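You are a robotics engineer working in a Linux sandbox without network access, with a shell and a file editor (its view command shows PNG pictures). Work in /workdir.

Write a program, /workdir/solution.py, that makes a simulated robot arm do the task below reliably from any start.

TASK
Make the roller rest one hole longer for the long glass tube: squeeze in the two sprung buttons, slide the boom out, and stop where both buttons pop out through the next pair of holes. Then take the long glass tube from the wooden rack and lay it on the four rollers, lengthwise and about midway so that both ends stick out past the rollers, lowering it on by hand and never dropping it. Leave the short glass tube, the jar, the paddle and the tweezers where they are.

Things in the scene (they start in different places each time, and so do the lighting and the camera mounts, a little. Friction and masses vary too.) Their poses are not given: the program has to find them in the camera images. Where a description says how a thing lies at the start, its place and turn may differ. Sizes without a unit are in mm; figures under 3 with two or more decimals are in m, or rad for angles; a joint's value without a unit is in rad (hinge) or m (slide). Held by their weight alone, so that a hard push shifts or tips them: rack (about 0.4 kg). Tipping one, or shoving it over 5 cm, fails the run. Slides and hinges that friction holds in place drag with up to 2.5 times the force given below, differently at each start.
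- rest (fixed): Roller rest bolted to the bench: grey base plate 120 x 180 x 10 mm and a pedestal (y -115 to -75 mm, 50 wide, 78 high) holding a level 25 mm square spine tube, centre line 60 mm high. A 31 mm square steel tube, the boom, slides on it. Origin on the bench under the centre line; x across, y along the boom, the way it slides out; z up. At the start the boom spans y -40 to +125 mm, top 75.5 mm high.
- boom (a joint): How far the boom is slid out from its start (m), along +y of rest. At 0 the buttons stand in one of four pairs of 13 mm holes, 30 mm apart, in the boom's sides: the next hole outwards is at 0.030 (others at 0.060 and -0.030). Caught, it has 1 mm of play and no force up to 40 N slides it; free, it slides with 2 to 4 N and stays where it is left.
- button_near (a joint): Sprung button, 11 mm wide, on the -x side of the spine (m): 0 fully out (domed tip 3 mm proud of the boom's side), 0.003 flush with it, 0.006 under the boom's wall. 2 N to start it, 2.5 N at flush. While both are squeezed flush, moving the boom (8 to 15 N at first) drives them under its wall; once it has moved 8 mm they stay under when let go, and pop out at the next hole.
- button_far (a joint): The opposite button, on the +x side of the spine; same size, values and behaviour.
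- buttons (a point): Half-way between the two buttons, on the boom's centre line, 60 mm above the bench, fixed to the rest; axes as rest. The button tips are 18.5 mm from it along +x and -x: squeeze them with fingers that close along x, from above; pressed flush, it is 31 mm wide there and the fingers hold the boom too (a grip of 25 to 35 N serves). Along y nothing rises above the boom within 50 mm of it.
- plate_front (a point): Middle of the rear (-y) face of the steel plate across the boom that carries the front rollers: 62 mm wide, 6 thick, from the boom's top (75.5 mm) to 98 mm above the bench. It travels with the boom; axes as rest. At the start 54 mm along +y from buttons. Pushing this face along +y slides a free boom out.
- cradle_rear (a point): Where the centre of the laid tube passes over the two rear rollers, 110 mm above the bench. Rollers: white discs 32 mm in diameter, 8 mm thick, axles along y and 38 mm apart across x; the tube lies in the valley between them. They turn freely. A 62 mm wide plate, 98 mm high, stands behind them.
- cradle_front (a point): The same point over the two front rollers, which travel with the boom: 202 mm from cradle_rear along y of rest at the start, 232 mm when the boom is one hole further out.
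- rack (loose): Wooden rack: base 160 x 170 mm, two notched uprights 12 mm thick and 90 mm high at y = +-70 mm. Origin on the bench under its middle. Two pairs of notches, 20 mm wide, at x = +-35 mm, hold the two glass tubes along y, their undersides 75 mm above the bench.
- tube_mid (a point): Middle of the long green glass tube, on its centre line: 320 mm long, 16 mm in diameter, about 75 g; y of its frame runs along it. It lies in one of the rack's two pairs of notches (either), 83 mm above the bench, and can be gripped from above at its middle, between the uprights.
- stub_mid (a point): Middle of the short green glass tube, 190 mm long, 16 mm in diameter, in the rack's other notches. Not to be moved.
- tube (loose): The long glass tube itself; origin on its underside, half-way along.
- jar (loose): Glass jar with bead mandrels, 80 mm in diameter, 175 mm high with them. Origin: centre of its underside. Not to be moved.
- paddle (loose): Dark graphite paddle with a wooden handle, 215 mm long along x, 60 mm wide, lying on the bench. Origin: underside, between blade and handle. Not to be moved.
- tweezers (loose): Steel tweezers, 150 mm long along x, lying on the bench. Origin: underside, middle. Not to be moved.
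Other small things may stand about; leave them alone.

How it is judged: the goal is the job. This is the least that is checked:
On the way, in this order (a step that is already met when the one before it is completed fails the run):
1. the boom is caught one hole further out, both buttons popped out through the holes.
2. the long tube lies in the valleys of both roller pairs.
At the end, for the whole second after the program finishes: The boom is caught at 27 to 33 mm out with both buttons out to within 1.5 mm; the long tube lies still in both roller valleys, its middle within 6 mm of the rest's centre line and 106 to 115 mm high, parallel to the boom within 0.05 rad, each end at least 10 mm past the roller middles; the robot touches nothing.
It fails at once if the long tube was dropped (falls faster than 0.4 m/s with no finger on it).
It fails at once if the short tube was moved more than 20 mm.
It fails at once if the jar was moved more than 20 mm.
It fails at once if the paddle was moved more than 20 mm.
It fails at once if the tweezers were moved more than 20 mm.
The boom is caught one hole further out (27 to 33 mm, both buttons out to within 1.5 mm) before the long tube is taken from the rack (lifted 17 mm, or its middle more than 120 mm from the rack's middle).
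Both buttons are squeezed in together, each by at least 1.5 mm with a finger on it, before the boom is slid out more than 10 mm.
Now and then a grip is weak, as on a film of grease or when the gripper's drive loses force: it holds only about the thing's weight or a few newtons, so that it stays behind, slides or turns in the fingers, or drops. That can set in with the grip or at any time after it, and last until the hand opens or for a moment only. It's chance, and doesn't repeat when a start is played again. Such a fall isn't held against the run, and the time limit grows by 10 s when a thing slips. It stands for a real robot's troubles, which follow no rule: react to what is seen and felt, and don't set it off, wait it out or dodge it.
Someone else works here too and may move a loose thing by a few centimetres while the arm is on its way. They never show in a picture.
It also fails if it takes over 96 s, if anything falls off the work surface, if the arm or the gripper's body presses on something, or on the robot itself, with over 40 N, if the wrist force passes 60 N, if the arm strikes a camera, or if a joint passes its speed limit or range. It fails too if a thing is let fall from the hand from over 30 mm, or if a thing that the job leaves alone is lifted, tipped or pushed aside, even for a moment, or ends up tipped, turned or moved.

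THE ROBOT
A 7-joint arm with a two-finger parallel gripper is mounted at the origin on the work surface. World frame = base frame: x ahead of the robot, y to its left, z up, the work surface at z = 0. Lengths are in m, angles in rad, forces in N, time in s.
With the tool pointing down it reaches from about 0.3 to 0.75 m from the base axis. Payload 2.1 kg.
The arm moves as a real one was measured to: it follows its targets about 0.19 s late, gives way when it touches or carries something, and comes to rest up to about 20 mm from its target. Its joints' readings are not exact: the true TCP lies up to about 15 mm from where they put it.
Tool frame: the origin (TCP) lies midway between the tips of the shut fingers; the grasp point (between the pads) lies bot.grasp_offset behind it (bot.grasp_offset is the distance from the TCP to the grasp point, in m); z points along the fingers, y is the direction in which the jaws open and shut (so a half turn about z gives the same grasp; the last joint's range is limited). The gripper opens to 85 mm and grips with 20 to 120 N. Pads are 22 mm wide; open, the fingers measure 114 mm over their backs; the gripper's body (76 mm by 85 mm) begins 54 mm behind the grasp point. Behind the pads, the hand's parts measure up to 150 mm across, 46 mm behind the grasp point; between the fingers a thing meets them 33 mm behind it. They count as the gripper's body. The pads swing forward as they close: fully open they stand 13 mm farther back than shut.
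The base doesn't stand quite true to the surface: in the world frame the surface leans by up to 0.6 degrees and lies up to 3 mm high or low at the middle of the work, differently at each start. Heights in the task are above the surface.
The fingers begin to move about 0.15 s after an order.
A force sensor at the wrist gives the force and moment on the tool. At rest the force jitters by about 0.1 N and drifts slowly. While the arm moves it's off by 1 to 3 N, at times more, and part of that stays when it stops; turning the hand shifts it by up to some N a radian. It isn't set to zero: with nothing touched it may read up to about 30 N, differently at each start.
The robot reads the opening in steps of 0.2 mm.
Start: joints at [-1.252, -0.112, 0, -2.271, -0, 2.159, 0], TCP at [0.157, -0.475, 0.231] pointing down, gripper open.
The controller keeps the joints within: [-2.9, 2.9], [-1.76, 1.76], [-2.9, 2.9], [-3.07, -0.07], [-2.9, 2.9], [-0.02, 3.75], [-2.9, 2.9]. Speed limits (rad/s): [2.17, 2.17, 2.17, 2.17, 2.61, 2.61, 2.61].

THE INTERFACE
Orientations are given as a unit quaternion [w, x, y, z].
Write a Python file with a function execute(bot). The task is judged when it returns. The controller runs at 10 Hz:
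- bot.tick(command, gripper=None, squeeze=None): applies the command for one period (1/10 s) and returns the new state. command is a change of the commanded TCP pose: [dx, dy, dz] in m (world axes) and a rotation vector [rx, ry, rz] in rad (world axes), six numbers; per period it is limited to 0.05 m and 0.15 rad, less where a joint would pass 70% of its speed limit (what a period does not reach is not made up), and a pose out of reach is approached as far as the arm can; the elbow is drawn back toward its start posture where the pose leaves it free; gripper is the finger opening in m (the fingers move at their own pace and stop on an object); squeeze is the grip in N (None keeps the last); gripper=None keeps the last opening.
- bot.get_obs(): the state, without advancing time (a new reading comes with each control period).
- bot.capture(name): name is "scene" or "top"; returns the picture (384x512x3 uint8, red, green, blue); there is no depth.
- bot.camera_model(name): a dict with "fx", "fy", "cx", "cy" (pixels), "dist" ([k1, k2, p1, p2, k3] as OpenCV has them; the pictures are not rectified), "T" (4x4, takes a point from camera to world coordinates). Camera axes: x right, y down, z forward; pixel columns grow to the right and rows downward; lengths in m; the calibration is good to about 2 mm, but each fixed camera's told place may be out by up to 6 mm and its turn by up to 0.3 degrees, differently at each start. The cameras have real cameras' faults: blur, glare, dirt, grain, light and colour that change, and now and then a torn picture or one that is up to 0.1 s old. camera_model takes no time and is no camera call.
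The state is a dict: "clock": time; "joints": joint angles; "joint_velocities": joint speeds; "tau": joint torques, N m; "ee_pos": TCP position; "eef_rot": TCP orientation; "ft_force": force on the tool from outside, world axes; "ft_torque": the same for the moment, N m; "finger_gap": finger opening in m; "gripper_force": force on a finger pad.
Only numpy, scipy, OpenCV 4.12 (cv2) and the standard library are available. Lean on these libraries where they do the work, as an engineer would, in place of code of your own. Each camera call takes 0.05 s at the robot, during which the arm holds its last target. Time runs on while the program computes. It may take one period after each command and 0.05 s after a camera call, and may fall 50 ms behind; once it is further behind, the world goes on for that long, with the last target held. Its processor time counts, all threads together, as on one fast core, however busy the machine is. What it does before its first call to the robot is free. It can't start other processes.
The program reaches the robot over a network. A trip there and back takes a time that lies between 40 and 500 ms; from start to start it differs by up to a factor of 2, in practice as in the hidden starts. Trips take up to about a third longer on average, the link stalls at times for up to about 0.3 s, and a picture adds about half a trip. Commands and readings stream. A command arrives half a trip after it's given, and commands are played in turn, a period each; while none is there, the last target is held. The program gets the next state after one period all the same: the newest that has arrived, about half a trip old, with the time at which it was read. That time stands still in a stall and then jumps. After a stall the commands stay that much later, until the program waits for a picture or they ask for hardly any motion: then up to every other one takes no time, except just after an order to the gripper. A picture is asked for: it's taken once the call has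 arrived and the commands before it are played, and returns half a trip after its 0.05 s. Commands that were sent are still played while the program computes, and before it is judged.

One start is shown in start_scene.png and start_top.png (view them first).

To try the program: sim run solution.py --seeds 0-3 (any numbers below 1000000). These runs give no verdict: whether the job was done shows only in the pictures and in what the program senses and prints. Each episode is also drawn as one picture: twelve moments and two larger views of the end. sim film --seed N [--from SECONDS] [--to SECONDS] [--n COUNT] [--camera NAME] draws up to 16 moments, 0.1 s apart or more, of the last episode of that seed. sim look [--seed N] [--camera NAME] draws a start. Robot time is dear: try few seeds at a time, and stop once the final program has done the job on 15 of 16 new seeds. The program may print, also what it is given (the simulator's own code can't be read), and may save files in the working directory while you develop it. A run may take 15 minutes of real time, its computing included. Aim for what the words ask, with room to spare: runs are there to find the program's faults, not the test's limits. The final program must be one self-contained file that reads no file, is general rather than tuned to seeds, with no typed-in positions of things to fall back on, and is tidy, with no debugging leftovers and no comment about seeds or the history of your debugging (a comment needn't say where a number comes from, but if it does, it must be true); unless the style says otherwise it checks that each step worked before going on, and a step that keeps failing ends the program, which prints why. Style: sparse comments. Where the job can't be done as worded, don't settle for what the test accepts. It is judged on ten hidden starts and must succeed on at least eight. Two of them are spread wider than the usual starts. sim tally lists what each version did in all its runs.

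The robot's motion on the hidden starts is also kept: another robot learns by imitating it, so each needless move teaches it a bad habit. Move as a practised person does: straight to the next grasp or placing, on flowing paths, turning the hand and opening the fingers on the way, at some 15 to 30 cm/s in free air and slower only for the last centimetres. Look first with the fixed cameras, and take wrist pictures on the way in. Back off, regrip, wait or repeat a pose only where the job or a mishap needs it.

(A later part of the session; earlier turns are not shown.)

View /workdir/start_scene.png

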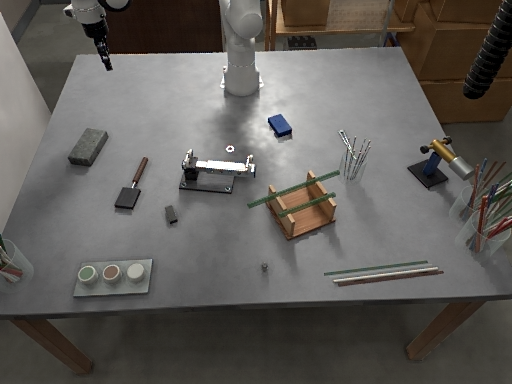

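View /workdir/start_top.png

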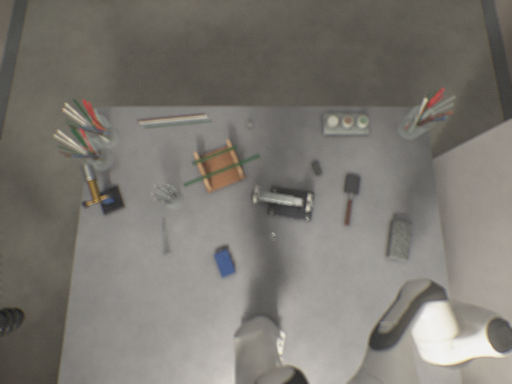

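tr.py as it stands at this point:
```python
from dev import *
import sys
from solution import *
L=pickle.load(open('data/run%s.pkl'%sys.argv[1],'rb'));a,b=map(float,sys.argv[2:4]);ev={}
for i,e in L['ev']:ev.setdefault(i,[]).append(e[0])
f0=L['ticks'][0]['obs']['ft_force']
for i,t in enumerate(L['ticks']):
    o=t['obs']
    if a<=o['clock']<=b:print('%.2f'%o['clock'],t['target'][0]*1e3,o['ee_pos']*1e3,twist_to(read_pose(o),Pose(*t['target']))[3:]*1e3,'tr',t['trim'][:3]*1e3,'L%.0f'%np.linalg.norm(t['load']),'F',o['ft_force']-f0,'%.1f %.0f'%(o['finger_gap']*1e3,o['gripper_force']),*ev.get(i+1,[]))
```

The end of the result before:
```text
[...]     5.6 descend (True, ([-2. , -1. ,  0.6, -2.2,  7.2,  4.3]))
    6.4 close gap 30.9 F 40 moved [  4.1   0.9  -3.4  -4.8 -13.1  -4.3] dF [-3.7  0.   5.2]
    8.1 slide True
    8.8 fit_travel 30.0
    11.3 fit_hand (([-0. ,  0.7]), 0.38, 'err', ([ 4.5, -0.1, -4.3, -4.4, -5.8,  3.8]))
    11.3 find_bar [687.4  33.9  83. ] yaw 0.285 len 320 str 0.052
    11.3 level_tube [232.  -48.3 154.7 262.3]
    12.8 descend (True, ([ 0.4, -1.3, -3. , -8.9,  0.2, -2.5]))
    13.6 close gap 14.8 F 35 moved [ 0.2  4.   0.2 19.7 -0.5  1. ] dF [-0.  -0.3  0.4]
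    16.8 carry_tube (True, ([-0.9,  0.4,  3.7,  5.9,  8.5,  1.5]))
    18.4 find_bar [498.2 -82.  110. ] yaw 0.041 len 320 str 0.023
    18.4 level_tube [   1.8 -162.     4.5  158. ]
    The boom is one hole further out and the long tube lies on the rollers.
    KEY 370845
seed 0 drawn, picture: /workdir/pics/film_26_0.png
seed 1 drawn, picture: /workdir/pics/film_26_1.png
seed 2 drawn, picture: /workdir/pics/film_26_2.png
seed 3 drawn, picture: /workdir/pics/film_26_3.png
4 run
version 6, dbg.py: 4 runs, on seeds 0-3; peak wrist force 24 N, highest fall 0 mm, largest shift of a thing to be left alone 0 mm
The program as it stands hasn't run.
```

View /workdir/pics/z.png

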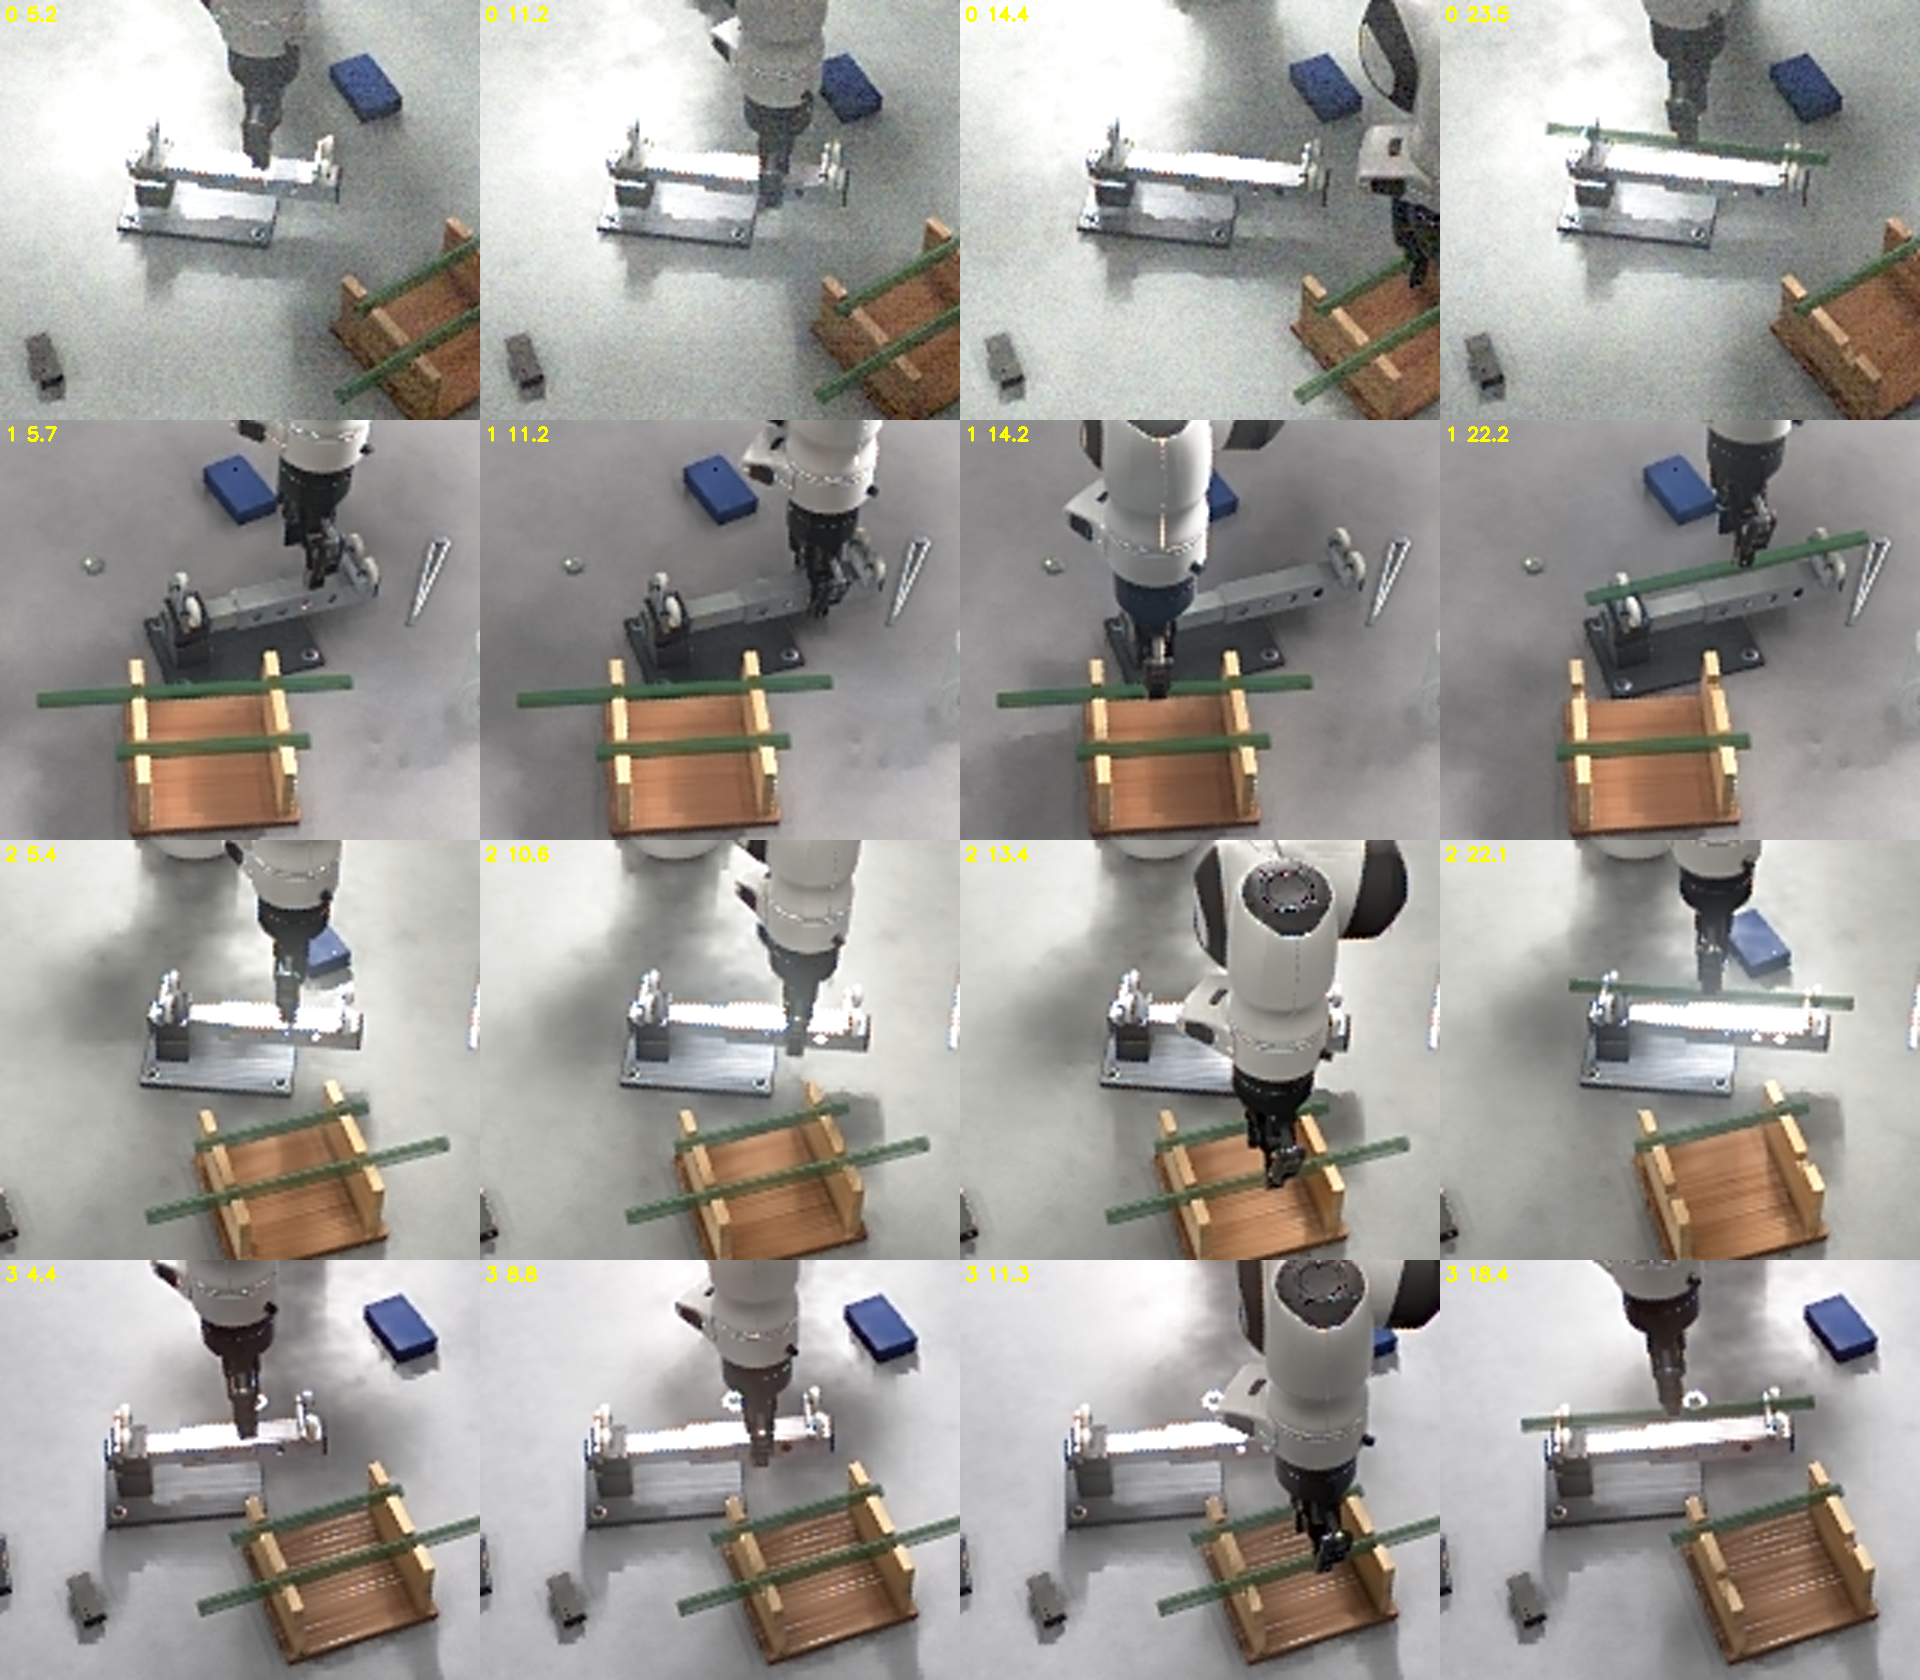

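```bash
cd /workdir; python3 tr.py 2 7.9 22.2; python3 tr.py 0 14 18.3
```

```text
7.92 [459.3  90.2  46.1] [462.  90.  42.] [-10.1  -8.1   5.6] tr [ 1.6  3.1 -0. ] L0 F [-2.9 -2.6  0.7] 30.7 40
8.03 [459.3  90.2  46.1] [462.   90.   41.9] [-11.7  -8.3   6.6] tr [ 1.6  3.1 -0. ] L0 F [-2.7 -2.4  3.9] 30.7 39 close gap 30.7 F 39
8.12 [462.8  94.9  41.9] [461.9  89.9  41.9] [-1.3 -0.2  0.3] tr [ 1.6  3.1 -0. ] L7 F [-2.5 -2.   4.1] 30.7 39
8.20 [463.6  99.8  41.9] [462.   89.9  41.9] [-1.9 -0.3 -0.2] tr [ 1.6  3.1 -0. ] L8 F [-2.4 -2.2  4.1] 30.7 39
8.35 [464.5 104.7  41.9] [461.9  89.9  41.9] [-2.5 -0.3 -0.3] tr [ 1.6  3.1 -0. ] L10 F [-2.1 -2.2  4. ] 30.7 39
8.46 [464.5 104.7  41.9] [461.9  89.9  41.9] [-2.6 -0.1 -0.3] tr [ 1.6  3.1 -0. ] L11 F [-2.  -2.   3.5] 30.7 39
8.56 [464.5 104.7  41.9] [462.1  90.3  42. ] [-3.4 -0.6  0.9] tr [ 1.6  3.1 -0. ] L12 F [-3.7 -6.7  4. ] 30.7 38
8.66 [464.5 105.1  41.9] [462.4  91.7  42. ] [-5.2 -1.4  4.8] tr [ 1.6  3.1 -0. ] L14 F [-4.3 -8.1  3.6] 30.7 35
8.76 [464.8 106.5  41.9] [462.9  94.4  42.1] [-6.1 -2.6  5.7] tr [ 1.6  3.1 -0. ] L15 F [ -4.7 -10.4   4.1] 30.7 33
8.86 [465.3 109.3  41.9] [463.6  98.9  42.1] [-5.9 -3.7  6.9] tr [ 1.6  3.1 -0. ] L16 F [-3.6 -5.9  2.8] 30.7 32
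8.95 [466.  113.7  41.9] [465.1 107.1  42.3] [-3.6 -6.2  8.1] tr [ 1.6  3.1 -0. ] L17 F [-3.1 -5.4  2.8] 30.7 32
9.03 [466.9 118.6  41.9] [466.3 113.6  42.4] [-1.3 -8.1  9.3] tr [ 1.6  3.1 -0. ] L19 F [-3.5 -4.7  3.5] 30.7 32
9.13 [467.  119.5  41.9] [467.5 120.3  42.5] [ 2.6 -9.5 10.1] tr [ 1.6  3.1 -0. ] L20 F [-3.3 -3.2  3.6] 30.7 33
9.25 [467.  119.5  41.9] [467.8 121.7  42.5] [ 2.  -9.   9.5] tr [ 1.6  3.1 -0. ] L21 F [-6.  -7.1  6.8] 30.7 33
9.35 [467.  119.5  41.9] [467.8 121.8  42.5] [ 1.1 -8.8  9.8] tr [ 1.6  3.1 -0. ] L23 F [-6.7 -9.1  6.8] 30.7 33
9.44 [467.  119.5  41.9] [467.8 121.9  42.6] [-0.  -8.5 10. ] tr [ 1.6  3.1 -0. ] L24 F [ -6.9 -11.8   5.9] 30.7 33
9.48 [467.  119.5  41.9] [467.9 121.9  42.6] [-0.6 -8.4 10. ] tr [ 1.6  3.1 -0. ] L25 F [ -7.2 -12.9   5.3] 30.7 33
9.59 [467.9 121.9  42.6] [467.9 122.   42.6] [-1.7  0.3 -0. ] tr [ 1.6  3.1 -0. ] L0 F [ -7.9 -15.4   5.4] 30.7 33
9.69 [467.9 121.9  42.6] [467.9 122.1  42.6] [-2.5  0.5 -0.4] tr [ 1.6  3.1 -0. ] L0 F [ -8.5 -16.7   6.2] 30.7 33 slide
9.86 [467.9 121.9  42.6] [467.9 122.2  42.6] [-3.4  0.7 -1.2] tr [ 1.6  3.1 -0. ] L0 F [ -9.6 -18.7   7.5] 30.7 33
9.94 [467.9 121.9  42.6] [468.  122.2  42.6] [-3.8  0.8 -1.5] tr [ 1.6  3.1 -0. ] L0 F [-10.3 -19.9   8.3] 30.7 33 fit_travel
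10.69 [467.9 121.9  46.7] [467.6 123.6  41.7] [-10.   -1.4   4.7] tr [ 1.6  3.1 -0. ] L0 F [-0.4 -0.7  0. ] 62.0 0
10.80 [467.9 121.9  56.6] [467.7 123.5  41.7] [-10.   -1.5   4.5] tr [ 1.6  3.1 -0. ] L0 F [-0.6 -0.8  0. ] 62.0 0
10.92 [467.9 121.9  72.1] [467.7 123.3  41.7] [-10.1  -1.5   4.1] tr [ 1.6  3.1 -0. ] L0 F [-0.6 -1.  -0.1] 62.0 0
11.02 [467.9 121.9  93.4] [467.7 123.3  41.7] [-10.1  -1.5   4.1] tr [ 1.6  3.1 -0. ] L0 F [-0.7 -0.9 -0.2] 62.0 0
11.11 [467.9 121.9 119.8] [467.7 123.3  41.7] [-10.1  -1.5   4. ] tr [ 1.6  3.1 -0. ] L0 F [-0.5 -0.8 -0.2] 61.4 0
11.22 [473.2 121.  145.9] [468.1 123.5  42.6] [ -7.9  -2.7 -11.5] tr [ 1.6  3.1 -0. ] L0 F [-0.3 -0.9 -0.7] 46.6 0
11.31 [498.7 116.2 151.7] [467.9 123.6  45.8] [ -6.1  -3.6 -73.5] tr [ 1.6  3.1 -0. ] L0 F [-0.7 -1.  -1. ] 45.9 0
11.41 [525.4 111.3 151.8] [467.4 122.9  55. ] [  -6.9   -2.8 -151.8] tr [ 1.6  3.1 -0. ] L0 F [-0.5 -0.9 -1.2] 45.9 0
11.44 [552.2 106.3 151.8] [467.4 122.6  59.7] [  -9.4   -5.1 -236.8] tr [ 1.6  3.1 -0. ] L0 F [-0.5 -0.9 -1.5] 45.9 0
11.54 [579.  101.3 151.8] [468.3 121.5  79. ] [ -13.8   -5.6 -313.8] tr [ 1.6  3.1 -0. ] L0 F [-0.4 -1.3 -1.2] 45.9 0
11.72 [605.8  96.4 151.8] [476.4 120.7 126.5] [ -18.7  -11.5 -348.8] tr [ 1.6  3.1 -0. ] L0 F [-1.5  0.4  1.2] 45.9 0
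11.79 [632.   91.5 151.8] [487.1 120.1 144.4] [ -15.6  -21.  -330. ] tr [ 1.6  3.1 -0. ] L0 F [-2.  -0.2  2.4] 45.9 0
11.88 [654.7  87.3 151.3] [504.6 117.1 157.8] [ -10.9  -29.5 -272.5] tr [ 1.6  3.1 -0. ] L0 F [-1.1 -1.   1.6] 45.9 0
11.98 [672.9  83.9 147. ] [527.2 111.6 163.2] [  -9.7  -31.9 -196.3] tr [ 1.6  3.1 -0. ] L0 F [-1.4 -0.1  1.5] 45.9 0
12.12 [684.3  81.8 137.5] [561.5 103.2 161.1] [-10.9 -26.4 -96.4] tr [ 1.6  3.1 -0. ] L0 F [-0.1 -0.4 -0.8] 45.9 0
12.22 [689.2  80.9 127.7] [591.1  96.5 157.3] [-11.9 -19.9 -37.8] tr [ 1.6  3.1 -0. ] L0 F [ 1.1 -1.2 -0.3] 45.9 0
12.30 [690.8  80.6 120.8] [611.3  92.3 155.1] [-12.5 -15.9 -16.5] tr [ 1.6  3.1 -0. ] L0 F [ 0.4 -0.6 -0.1] 45.9 0
12.40 [691.4  80.5 117.8] [636.5  87.6 152.9] [-13.5 -12.8  -4.3] tr [ 1.6  3.1 -0. ] L0 F [0.5 0.1 0.4] 45.9 0
12.53 [691.4  80.5 117.8] [665.8  83.3 148. ] [-13.5 -18.3   0.8] tr [ 1.6  3.1 -0. ] L0 F [ 0.8 -0.7 -0.1] 45.9 0
12.62 [691.4  80.5 117.8] [680.6  81.7 140.4] [-12.6 -25.    2.3] tr [ 1.6  3.1 -0. ] L0 F [ 0.8 -1.   0.7] 45.9 0
12.72 [691.4  80.5 117.8] [688.8  80.7 129.1] [-13.1 -21.3   2.8] tr [ 1.6  3.1 -0. ] L0 F [ 1.4 -0.7  0.1] 45.9 0
12.82 [691.4  80.5 117.8] [692.   80.4 118.7] [-14.  -13.7   3.1] tr [ 1.6  3.1 -0. ] L0 F [ 0.3  0.2 -0.5] 45.9 0 fit_hand find_bar level_tube
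13.45 [692.   80.3 114. ] [697.   80.6 113.5] [-13.9 -14.    3.5] tr [ 1.6  3.1 -0. ] L0 F [-0.4 -0.3 -0.2] 45.9 0
13.50 [693.   79.9 105.7] [697.   80.6 113.5] [-14.  -12.8   4. ] tr [ 1.6  3.1 -0. ] L0 F [-0.1 -0.3 -0.2] 45.9 0
13.67 [693.8  79.6  96.6] [697.   80.7 113.5] [-14.1 -12.2   4.2] tr [ 1.6  3.1 -0. ] L0 F [-0.1 -0.2 -0.2] 45.9 0
13.73 [694.2  79.4  87.4] [697.   80.6 113.5] [-14.1 -12.2   4.2] tr [ 1.6  3.1 -0. ] L0 F [-0.1 -0.  -0. ] 45.9 0
13.82 [694.3  79.4  79.8] [697.   80.6 113.5] [-14.1 -12.2   4.2] tr [ 1.6  3.1 -0. ] L0 F [-0.2 -0.4 -0.2] 45.9 0
13.97 [694.3  79.4  75.3] [696.8  80.4 112.8] [-14.4 -11.3   4.3] tr [ 1.6  3.1 -0. ] L0 F [-0.1 -0.1  0.3] 45.9 0
14.07 [694.3  79.4  72.1] [696.5  79.9 109.9] [-14.9  -8.9   3.8] tr [ 1.6  3.1 -0. ] L0 F [ 0.  -0.2  0.6] 45.9 0
14.18 [694.3  79.4  69.5] [697.2  79.5 103.6] [-15.   -9.3   3.3] tr [ 1.6  3.1 -0. ] L0 F [ 0.2 -0.1  0.6] 45.9 0
14.28 [694.3  79.4  69.5] [697.5  79.1  94.3] [-14.9 -10.3   2.9] tr [ 1.6  3.1 -0. ] L0 F [-0.2 -0.2 -0.2] 45.9 0
14.37 [694.3  79.4  69.5] [696.8  78.7  84.7] [-14.9  -9.4   2.7] tr [ 1.6  3.1 -0. ] L0 F [ 0.3 -0.3 -0.6] 45.9 0
14.45 [694.3  79.4  69.5] [696.2  78.4  77.3] [-14.9  -8.1   2.5] tr [ 1.   3.3 -0.1] L0 F [-0.1 -0.2 -0.7] 45.9 0
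14.49 [694.3  79.4  69.5] [696.   78.3  74.4] [-14.9  -7.5   2.5] tr [ 0.7  3.5 -0.1] L0 F [ 0.1 -0.3 -0.6] 45.9 0
14.67 [694.3  79.4  69.5] [696.   78.1  67.6] [-14.9  -6.9   2.2] tr [ 0.5  3.7 -0.1] L0 F [ 0.3  0.2 -0.1] 45.9 0
14.74 [694.3  79.4  69.5] [696.   78.   66.7] [-15.   -6.8   2.2] tr [ 0.3  3.9 -0.1] L0 F [-0.  -0.1 -0.3] 45.9 0
14.84 [694.3  79.4  69.5] [696.1  78.   66.6] [-15.   -7.    2.1] tr [ 0.2  4.  -0.1] L0 F [ 0.  -0.3 -0.2] 45.9 0
14.97 [694.3  79.4  69.5] [696.   78.8  66.6] [-10.8  -6.5   1.2] tr [ 0.1  4.1 -0.1] L0 F [-0.3 -0.5 -0.1] 45.9 0
15.02 [694.3  79.4  69.5] [695.9  79.5  66.6] [-7.5 -6.   0.7] tr [ 0.1  4.  -0.1] L0 F [-0.3 -0.3 -0.2] 45.9 0
15.09 [694.3  79.4  69.5] [695.7  80.6  66.5] [-2.  -5.3 -0.3] tr [-0.1  3.8 -0.1] L0 F [-0.6  0.1 -0.1] 45.9 0
15.28 [694.3  79.4  69.5] [695.6  82.   66.6] [ 4.8 -4.5 -1.5] tr [-0.2  3.4 -0.1] L0 F [-0.3 -0.3 -0.3] 45.9 0
15.38 [694.3  79.4  69.5] [695.5  82.4  66.6] [ 6.7 -4.3 -1.8] tr [-0.4  2.8 -0.1] L0 F [-0.1 -0.  -0.2] 45.9 0
15.47 [694.3  79.4  69.5] [695.5  82.6  66.6] [ 7.7 -4.1 -1.9] tr [-0.5  2.3 -0.1] L0 F [-0.  -0.2 -0. ] 45.9 0
15.57 [694.3  79.4  69.5] [695.5  82.7  66.6] [ 8.  -4.1 -1.9] tr [-0.6  1.9 -0.1] L0 F [-0.1  0.1 -0.1] 45.9 0
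15.59 [694.3  79.4  69.5] [695.5  82.7  66.6] [ 8.  -4.1 -1.9] tr [-0.7  1.7 -0.1] L0 F [-0.1 -0.2 -0.1] 45.9 0
15.68 [694.3  79.4  69.5] [695.5  82.7  66.6] [ 8.  -4.1 -1.7] tr [-0.8  1.4 -0.1] L0 F [ 0.  -0.1 -0.1] 45.9 0
15.88 [694.3  79.4  69.5] [695.5  82.7  66.6] [ 8.  -4.1 -1.5] tr [-0.9  1.2 -0.1] L0 F [-0.3 -0.2 -0.2] 45.9 0
15.97 [694.3  79.4  69.5] [695.5  82.6  66.6] [ 8.  -4.1 -1.5] tr [-1.   0.9 -0.1] L0 F [-0.1 -0.1 -0.3] 45.9 0
16.07 [694.3  79.4  69.5] [695.5  82.2  66.6] [ 7.6 -4.2 -1.9] tr [-1.1  0.6 -0.1] L0 F [-0.1 -0.  -0. ] 45.9 0
16.17 [694.3  79.4  69.5] [695.6  81.7  66.5] [ 7.1 -4.2 -2.4] tr [-1.3  0.3 -0.1] L0 F [-0.1 -0.2 -0.2] 45.9 0 descend
16.27 [694.3  79.4  69.5] [695.7  81.   66.5] [ 6.5 -4.2 -2.6] tr [-1.4  0.2 -0.1] L0 F [ 0.1 -0.3 -0.3] 45.9 0
16.37 [694.3  79.4  69.5] [695.7  80.5  66.5] [ 6.1 -4.2 -2.6] tr [-1.4  0.2 -0.1] L0 F [ 0.  -0.3 -0.1] 45.9 0
16.45 [694.3  79.4  69.5] [695.6  80.2  66.4] [ 5.8 -4.1 -2.4] tr [-1.4  0.2 -0.1] L0 F [-0.1 -0.2 -0.3] 45.9 0
16.47 [694.3  79.4  69.5] [695.6  80.1  66.4] [ 5.7 -4.1 -2.5] tr [-1.4  0.2 -0.1] L0 F [-0.1 -0.4 -0.3] 45.9 0
16.57 [694.3  79.4  69.5] [695.6  79.7  66.3] [ 5.4 -3.9 -2.6] tr [-1.4  0.2 -0.1] L0 F [ 0.2 -0.3 -0.2] 45.9 0
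16.73 [694.3  79.4  69.5] [695.4  79.1  66.2] [ 4.6 -3.2 -3.2] tr [-1.4  0.2 -0.1] L0 F [-0.  -0.3 -0.2] 45.9 0
16.79 [694.3  79.4  69.5] [695.4  78.9  66.2] [ 4.2 -2.9 -3.1] tr [-1.4  0.2 -0.1] L0 F [ 0.  -0.3 -0.5] 40.2 0
16.96 [694.3  79.4  69.5] [695.3  78.6  66.1] [ 3.8 -2.6 -3.1] tr [-1.4  0.2 -0.1] L0 F [-0.3 -0.1  1.2] 15.2 17
17.07 [694.3  79.4  69.5] [695.3  78.6  66.2] [ 3.7 -2.7 -2.9] tr [-1.4  0.2 -0.1] L0 F [0.  0.1 1. ] 14.8 35 close gap 14.8 F 35
17.17 [694.3  79.4  73.7] [695.3  78.6  66.2] [ 3.7 -2.7 -2.9] tr [-1.4  0.2 -0.1] L0 F [-0.2 -0.2  1.1] 14.8 35
17.24 [694.3  79.4  83.8] [695.3  78.6  66.2] [ 3.7 -2.7 -3. ] tr [-1.4  0.2 -0.1] L0 F [-0.1 -0.2  1. ] 14.8 35
17.32 [694.3  79.4  99.8] [695.3  78.6  66.2] [ 3.7 -2.7 -2.9] tr [-1.4  0.2 -0.1] L0 F [-0.1 -0.2  0.9] 14.8 35
17.42 [694.3  79.4 121.7] [695.3  78.6  66.2] [ 3.7 -2.6 -3. ] tr [-1.4  0.2 -0.1] L0 F [-0.  -0.1  1. ] 14.8 35
17.57 [694.3  79.4 148.7] [695.3  78.6  66.3] [ 3.7 -2.8 -2.9] tr [-1.4  0.2 -0.1] L0 F [ 0.1 -0.1 -0.7] 14.8 35
17.68 [688.6  79.2 175.1] [694.7  78.5  67.1] [ 3.4 -0.7 -1.6] tr [-1.4  0.2 -0.1] L0 F [-0.1 -0.2 -1.7] 14.8 35
17.74 [662.1  78.3 180.5] [694.2  78.4  69.6] [ 2.9  0.9 33.6] tr [-1.4  0.2 -0.1] L0 F [ 0.4 -0.6 -2.3] 14.8 35
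17.84 [634.5  77.4 180.5] [693.9  78.3  78.7] [ 2.2  3.3 93.3] tr [-1.4  0.2 -0.1] L0 F [-0.2  0.  -2.1] 14.8 35
17.97 [606.8  76.5 180.5] [695.2  78.3 101.4] [  1.3   7.4 167.1] tr [-1.4  0.2 -0.1] L0 F [-0.3 -0.2 -2.5] 14.8 35
18.07 [579.2  75.6 180.5] [696.3  78.3 129.4] [  0.6   6.9 244.6] tr [-1.4  0.2 -0.1] L0 F [ 1.   0.2 -0.8] 14.8 35
18.17 [551.6  74.6 180.5] [694.2  78.1 154.3] [ -0.5  -0.9 313.8] tr [-1.4  0.2 -0.1] L0 F [ 1.8 -0.6  0.5] 14.8 35
18.17 [523.9  73.7 180.5] [694.2  78.1 154.3] [ -0.9  -0.9 366. ] tr [-1.4  0.2 -0.1] L0 F [ 1.8 -0.6  0.5] 14.8 35
18.27 [497.2  72.8 180. ] [684.2  77.9 173.7] [ -3.4 -11.5 362.4] tr [-1.4  0.2 -0.1] L0 F [ 1.8 -0.2  1.2] 14.8 35
18.48 [476.3  72.1 170.9] [632.4  78.1 180.6] [ -7.2   5.  244.1] tr [-1.4  0.2 -0.1] L0 F [ 0.8  0.3 -0.6] 14.8 35
18.57 [466.2  71.8 153.8] [603.5  77.9 177.7] [ -8.4  12.1 172.6] tr [-1.4  0.2 -0.1] L0 F [ 0.2  0.5 -2.3] 14.8 35
18.60 [460.9  71.6 138.1] [596.2  77.8 177.1] [ -8.5  13.7 154.7] tr [-1.4  0.2 -0.1] L0 F [-0.1 -0.5 -1.6] 14.8 35
18.70 [459.   71.6 125. ] [566.8  76.8 175.1] [-8.7 19.5 89.2] tr [-1.4  0.2 -0.1] L0 F [-0.2 -1.1 -0.5] 14.8 35
18.82 [458.5  71.6 115.3] [532.9  75.1 174.6] [-8.4 24.4 34.9] tr [-1.4  0.2 -0.1] L0 F [-0.7 -0.2 -1. ] 14.8 35
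18.97 [458.4  71.5 108.9] [495.7  72.6 172. ] [-6.8 21.5  8.3] tr [-1.4  0.2 -0.1] L0 F [-1.1 -0.2 -0.2] 14.8 35
18.97 [458.4  71.5 105.2] [495.7  72.6 172. ] [-6.8 21.5  8.3] tr [-1.4  0.2 -0.1] L0 F [-1.1 -0.2 -0.2] 14.8 35
19.17 [458.4  71.5 101.8] [465.4  69.9 147.9] [-3.9  8.3  2.7] tr [-1.4  0.2 -0.1] L0 F [-1.9 -0.7 -0.5] 14.8 35
19.23 [458.4  71.5  98.3] [460.2  69.2 137.3] [-3.8  7.5  2.6] tr [-1.4  0.2 -0.1] L0 F [-1.4 -1.4 -1.1] 14.8 35
19.32 [458.4  71.5  95.5] [456.5  68.7 125.3] [-4.   8.2  2.6] tr [-1.4  0.2 -0.1] L0 F [-1.  -0.9 -1.2] 14.8 35
19.42 [458.4  71.5  93.5] [454.8  68.4 114.6] [-4.7 11.7  2.7] tr [-1.4  0.2 -0.1] L0 F [-1.  -0.8 -2. ] 14.8 35
19.57 [458.4  71.5  92.5] [455.7  68.5 105.6] [-5.1 13.   2.8] tr [-1.4  0.2 -0.1] L0 F [-0.6 -0.7 -1.3] 14.8 35
19.68 [458.4  71.5  91.5] [456.2  68.5 101.4] [-5.2 13.2  2.8] tr [-1.4  0.2 -0.1] L0 F [-0.6 -0.9 -1.1] 14.8 35
19.77 [458.4  71.5  90.5] [456.6  68.6  98.5] [-5.2 13.   2.8] tr [-1.4  0.2 -0.1] L0 F [-0.4 -0.8 -0.7] 14.8 35
19.88 [458.4  71.5  89.5] [456.9  68.7  95.8] [-5.1 12.8  2.6] tr [-1.4  0.2 -0.1] L0 F [-0.7 -0.5 -0.8] 14.8 35
19.97 [458.4  71.5  88.5] [457.   68.7  93.4] [-5.1 12.9  2.5] tr [-1.4  0.2 -0.1] L0 F [-0.6 -0.6 -1.2] 14.8 35
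20.06 [458.4  71.5  87.5] [457.   68.7  91.3] [-5.2 13.3  2.5] tr [-1.4  0.2 -0.1] L0 F [-0.8 -0.8 -0.4] 14.8 35
20.16 [458.4  71.5  86.5] [457.5  68.7  90.3] [-5.  12.   2.4] tr [-1.4  0.2 -0.1] L0 F [-0.9 -1.   0.6] 14.8 35
20.27 [458.4  71.5  85.5] [457.6  68.8  90.2] [-4.9 11.6  2.4] tr [-1.4  0.2 -0.1] L0 F [-1.1 -0.9  0.5] 14.8 35
20.37 [458.4  71.5  84.5] [457.6  68.8  90.1] [-4.9 11.2  2.4] tr [-1.4  0.2 -0.1] L0 F [-1.8 -1.   2. ] 14.8 35 carry_tube
20.47 [458.4  71.5  84.5] [457.6  68.7  90.1] [-4.9 11.1  2.4] tr [-1.4  0.2 -0.1] L0 F [-2.1 -0.8  2.8] 14.8 35
20.57 [458.4  71.5  84.5] [457.6  68.8  90. ] [-4.8 10.8  2.4] tr [-1.4  0.2 -0.1] L0 F [-2.5 -1.1  3.8] 14.8 35
20.66 [458.4  71.5  84.5] [457.6  68.8  90. ] [-4.8 10.6  2.4] tr [-1.4  0.2 -0.1] L0 F [-2.7 -1.   4.8] 14.8 36
20.77 [458.4  71.5  88. ] [457.6  68.8  89.9] [-4.7 10.3  2.4] tr [-1.4  0.2 -0.1] L0 F [-3.4 -0.9  6. ] 14.8 36
20.88 [458.4  71.5  96.2] [457.6  68.8  89.9] [-4.7 10.1  2.4] tr [-1.4  0.2 -0.1] L0 F [-3.6 -1.   7.1] 14.8 36
20.98 [458.4  71.5 109. ] [457.6  68.8  89.8] [-4.6  9.9  2.4] tr [-1.4  0.2 -0.1] L0 F [-0.4 -0.7  0.5] 17.3 0
21.06 [458.4  71.5 124.4] [457.6  68.8  88. ] [-4.4  8.4  2.4] tr [-1.4  0.2 -0.1] L0 F [-0.5 -0.4  0.2] 29.5 0
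21.16 [458.4  71.5 136.8] [457.1  68.7  84.9] [-4.7  9.9  2.5] tr [-1.4  0.2 -0.1] L0 F [-0.8 -0.8 -0.5] 44.3 0
21.27 [458.4  71.5 146. ] [456.4  68.6  83.3] [-5.2 12.4  2.4] tr [-1.4  0.2 -0.1] L0 F [-0.5 -0.5 -0.3] 45.9 0
21.35 [458.4  71.5 151.8] [456.8  68.6  84.1] [-4.9 10.9  2.4] tr [-1.4  0.2 -0.1] L0 F [-0.6 -0.7 -0.5] 45.9 0
21.45 [458.4  71.5 154.5] [456.7  68.6  87.7] [-5.1 12.3  2.4] tr [-1.4  0.2 -0.1] L0 F [-1.2 -1.  -1.1] 45.9 0 find_bar level_tube
14.48 [679.1 200.2 116.2] [684.4 200.6 115.3] [ -7.4 -14.6   8. ] tr [3.5 1.9 0.1] L0 F [-2.   0.1 -0.2] 45.9 0
14.59 [682.9 201.4 108.4] [684.4 200.5 115.3] [ -7.9 -14.3   7.4] tr [3.5 1.9 0.1] L0 F [-2.   0.2 -0.4] 45.9 0
14.69 [685.7 202.3  99.4] [684.4 200.4 115.3] [ -8.2 -14.2   7.1] tr [3.5 1.9 0.1] L0 F [-2.  -0.  -0.2] 45.9 0
14.81 [686.9 202.7  90.1] [684.4 200.4 115.3] [ -8.2 -14.2   7.1] tr [3.5 1.9 0.1] L0 F [-1.8  0.1 -0.2] 45.9 0
14.90 [687.3 202.9  82.1] [684.5 200.3 115.3] [ -8.4 -14.2   7.1] tr [3.5 1.9 0.1] L0 F [-2.2 -0.1 -0.2] 45.9 0
15.00 [687.4 202.9  77.2] [684.6 199.9 114.7] [ -9.9 -14.2   6.9] tr [3.5 1.9 0.1] L0 F [-2.3 -0.2  0. ] 45.9 0
15.12 [687.4 202.9  73.9] [685.7 199.7 110.9] [-12.8 -12.5   6.7] tr [3.5 1.9 0.1] L0 F [-2.1  0.   0.5] 45.9 0
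15.22 [687.5 202.9  71.2] [687.6 199.9 103.8] [-14.7 -12.1   6.8] tr [3.5 1.9 0.1] L0 F [-1.7  0.   0.1] 45.9 0
15.32 [687.5 202.9  71.2] [689.3 200.2  93.7] [-16.  -12.3   7. ] tr [3.5 1.9 0.1] L0 F [-1.9 -0.  -0.2] 45.9 0
15.38 [687.5 202.9  71.2] [689.7 200.1  87.3] [-16.7 -12.3   7.1] tr [3.5 1.9 0.1] L0 F [-1.5 -0.3 -0.5] 45.9 0
15.47 [687.5 202.9  71.2] [689.6 200.   78.6] [-17.9 -10.7   7.4] tr [2.9 2.5 0. ] L0 F [-1.9 -0.1 -0.9] 45.9 0
15.60 [687.5 202.9  71.2] [689.9 199.7  72.7] [-19.3 -11.1   7.6] tr [2.5 3.1 0. ] L0 F [-1.7 -0.4 -0.4] 45.9 0
15.70 [687.5 202.9  71.2] [690.2 199.5  70.4] [-20.6 -12.2   7.8] tr [2.2 3.6 0. ] L0 F [-1.8  0.1 -0.2] 45.9 0
15.82 [687.5 202.9  71.2] [690.5 199.2  69.1] [-22.2 -13.2   8.1] tr [ 1.8  4.  -0. ] L0 F [-1.9 -0.  -0.3] 45.9 0
15.92 [687.5 202.9  71.2] [690.5 199.1  68.9] [-23.5 -13.6   8.3] tr [ 1.5  4.4 -0. ] L0 F [-1.9 -0.1 -0.2] 45.9 0
16.01 [687.5 202.9  71.2] [690.1 200.4  68.9] [-17.5 -11.6   3.5] tr [ 1.2  4.7 -0. ] L0 F [-1.9  0.   0.2] 45.9 0
16.12 [687.5 202.9  71.2] [689.3 202.7  68.9] [-6.6 -8.  -5.4] tr [ 1.1  4.6 -0. ] L0 F [-1.6 -0.1 -0.1] 45.9 0
16.22 [687.5 202.9  71.2] [688.8 204.2  68.9] [  0.9  -5.6 -11.2] tr [ 1.1  4.2 -0. ] L0 F [-1.7 -0.2 -0. ] 45.9 0
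16.30 [687.5 202.9  71.2] [688.5 205.2  68.9] [  5.2  -4.2 -12.9] tr [ 1.1  3.6 -0. ] L0 F [-1.6 -0.4 -0.2] 45.9 0
16.40 [687.5 202.9  71.2] [688.2 206.   68.9] [  9.1  -2.9 -11.8] tr [ 1.1  3.  -0. ] L0 F [-2.1 -0.3 -0.1] 45.9 0
16.49 [687.5 202.9  71.2] [688.1 206.6  68.9] [12.  -2.  -9.7] tr [ 1.1  2.5 -0. ] L0 F [-1.6 -0.1 -0.1] 45.9 0
16.61 [687.5 202.9  71.2] [687.9 207.1  68.9] [14.4 -1.3 -6.2] tr [ 1.  2. -0.] L0 F [-1.6  0.  -0.3] 45.9 0
16.71 [687.5 202.9  71.2] [687.9 207.2  68.9] [14.8 -1.1 -3.4] tr [ 1.   1.7 -0. ] L0 F [-1.7  0.2  0. ] 45.9 0
16.81 [687.5 202.9  71.2] [687.9 207.1  68.9] [14.6 -1.2 -0.5] tr [ 0.9  1.3 -0. ] L0 F [-2.   0.3 -0.1] 45.9 0
16.90 [687.5 202.9  71.2] [688.1 206.5  68.9] [14.1 -1.4  2.2] tr [ 0.8  1.  -0. ] L0 F [-1.5  0.2  0.1] 45.9 0
17.00 [687.5 202.9  71.2] [688.4 205.3  68.8] [12.9 -1.7  4.4] tr [ 0.7  0.7 -0. ] L0 F [-1.9 -0.1  0.1] 45.9 0
17.02 [687.5 202.9  71.2] [688.5 205.1  68.8] [12.7 -1.8  4.6] tr [ 0.6  0.7 -0. ] L0 F [-1.8  0.   0.1] 45.9 0
17.10 [687.5 202.9  71.2] [688.8 204.   68.8] [11.6 -2.1  5. ] tr [ 0.5  0.6 -0. ] L0 F [-1.6  0.2  0.2] 45.9 0 descend
17.23 [687.5 202.9  71.2] [689.1 202.8  68.7] [ 9.2 -2.7  4.4] tr [ 0.3  0.7 -0. ] L0 F [-1.8 -0.2 -0.1] 45.9 0
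17.42 [687.5 202.9  71.2] [689.4 201.7  68.6] [ 3.5 -4.1  4.9] tr [ 0.3  0.7 -0. ] L0 F [-2.  -0.1 -0.4] 45.9 0
17.48 [687.5 202.9  71.2] [689.5 201.4  68.6] [ 1.7 -4.6  5.1] tr [ 0.3  0.7 -0. ] L0 F [-1.9  0.2 -0.3] 45.9 0
17.57 [687.5 202.9  71.2] [689.5 200.9  68.5] [-1.3 -5.   5.6] tr [ 0.3  0.7 -0. ] L0 F [-2.1 -0.1 -0.4] 45.9 0
17.69 [687.5 202.9  71.2] [689.4 200.7  68.4] [-3.9 -5.1  6.3] tr [ 0.3  0.7 -0. ] L0 F [-2.   0.  -0.4] 45.9 0
17.79 [687.5 202.9  71.2] [689.2 200.8  68.3] [-5.6 -5.   6.6] tr [ 0.3  0.7 -0. ] L0 F [-2.1  0.  -0.4] 45.9 0
17.89 [687.5 202.9  71.2] [689.  201.   68.3] [-6.8 -4.8  6.6] tr [ 0.3  0.7 -0. ] L0 F [-2.   0.4 -0.4] 34.0 0
17.98 [687.5 202.9  71.2] [688.9 201.1  68.2] [-7.5 -4.9  6.7] tr [ 0.3  0.7 -0. ] L0 F [-2.   0.2 -0.4] 20.2 0
18.12 [687.5 202.9  71.2] [688.8 201.1  68.2] [-8.1 -4.9  6.8] tr [ 0.3  0.7 -0. ] L0 F [-1.4  0.4  1.6] 14.8 35
18.22 [687.5 202.9  71.2] [688.8 201.1  68.2] [-8.4 -5.   6.9] tr [ 0.3  0.7 -0. ] L0 F [-1.5  0.3  1.4] 14.8 35 close gap 14.8 F 35
```

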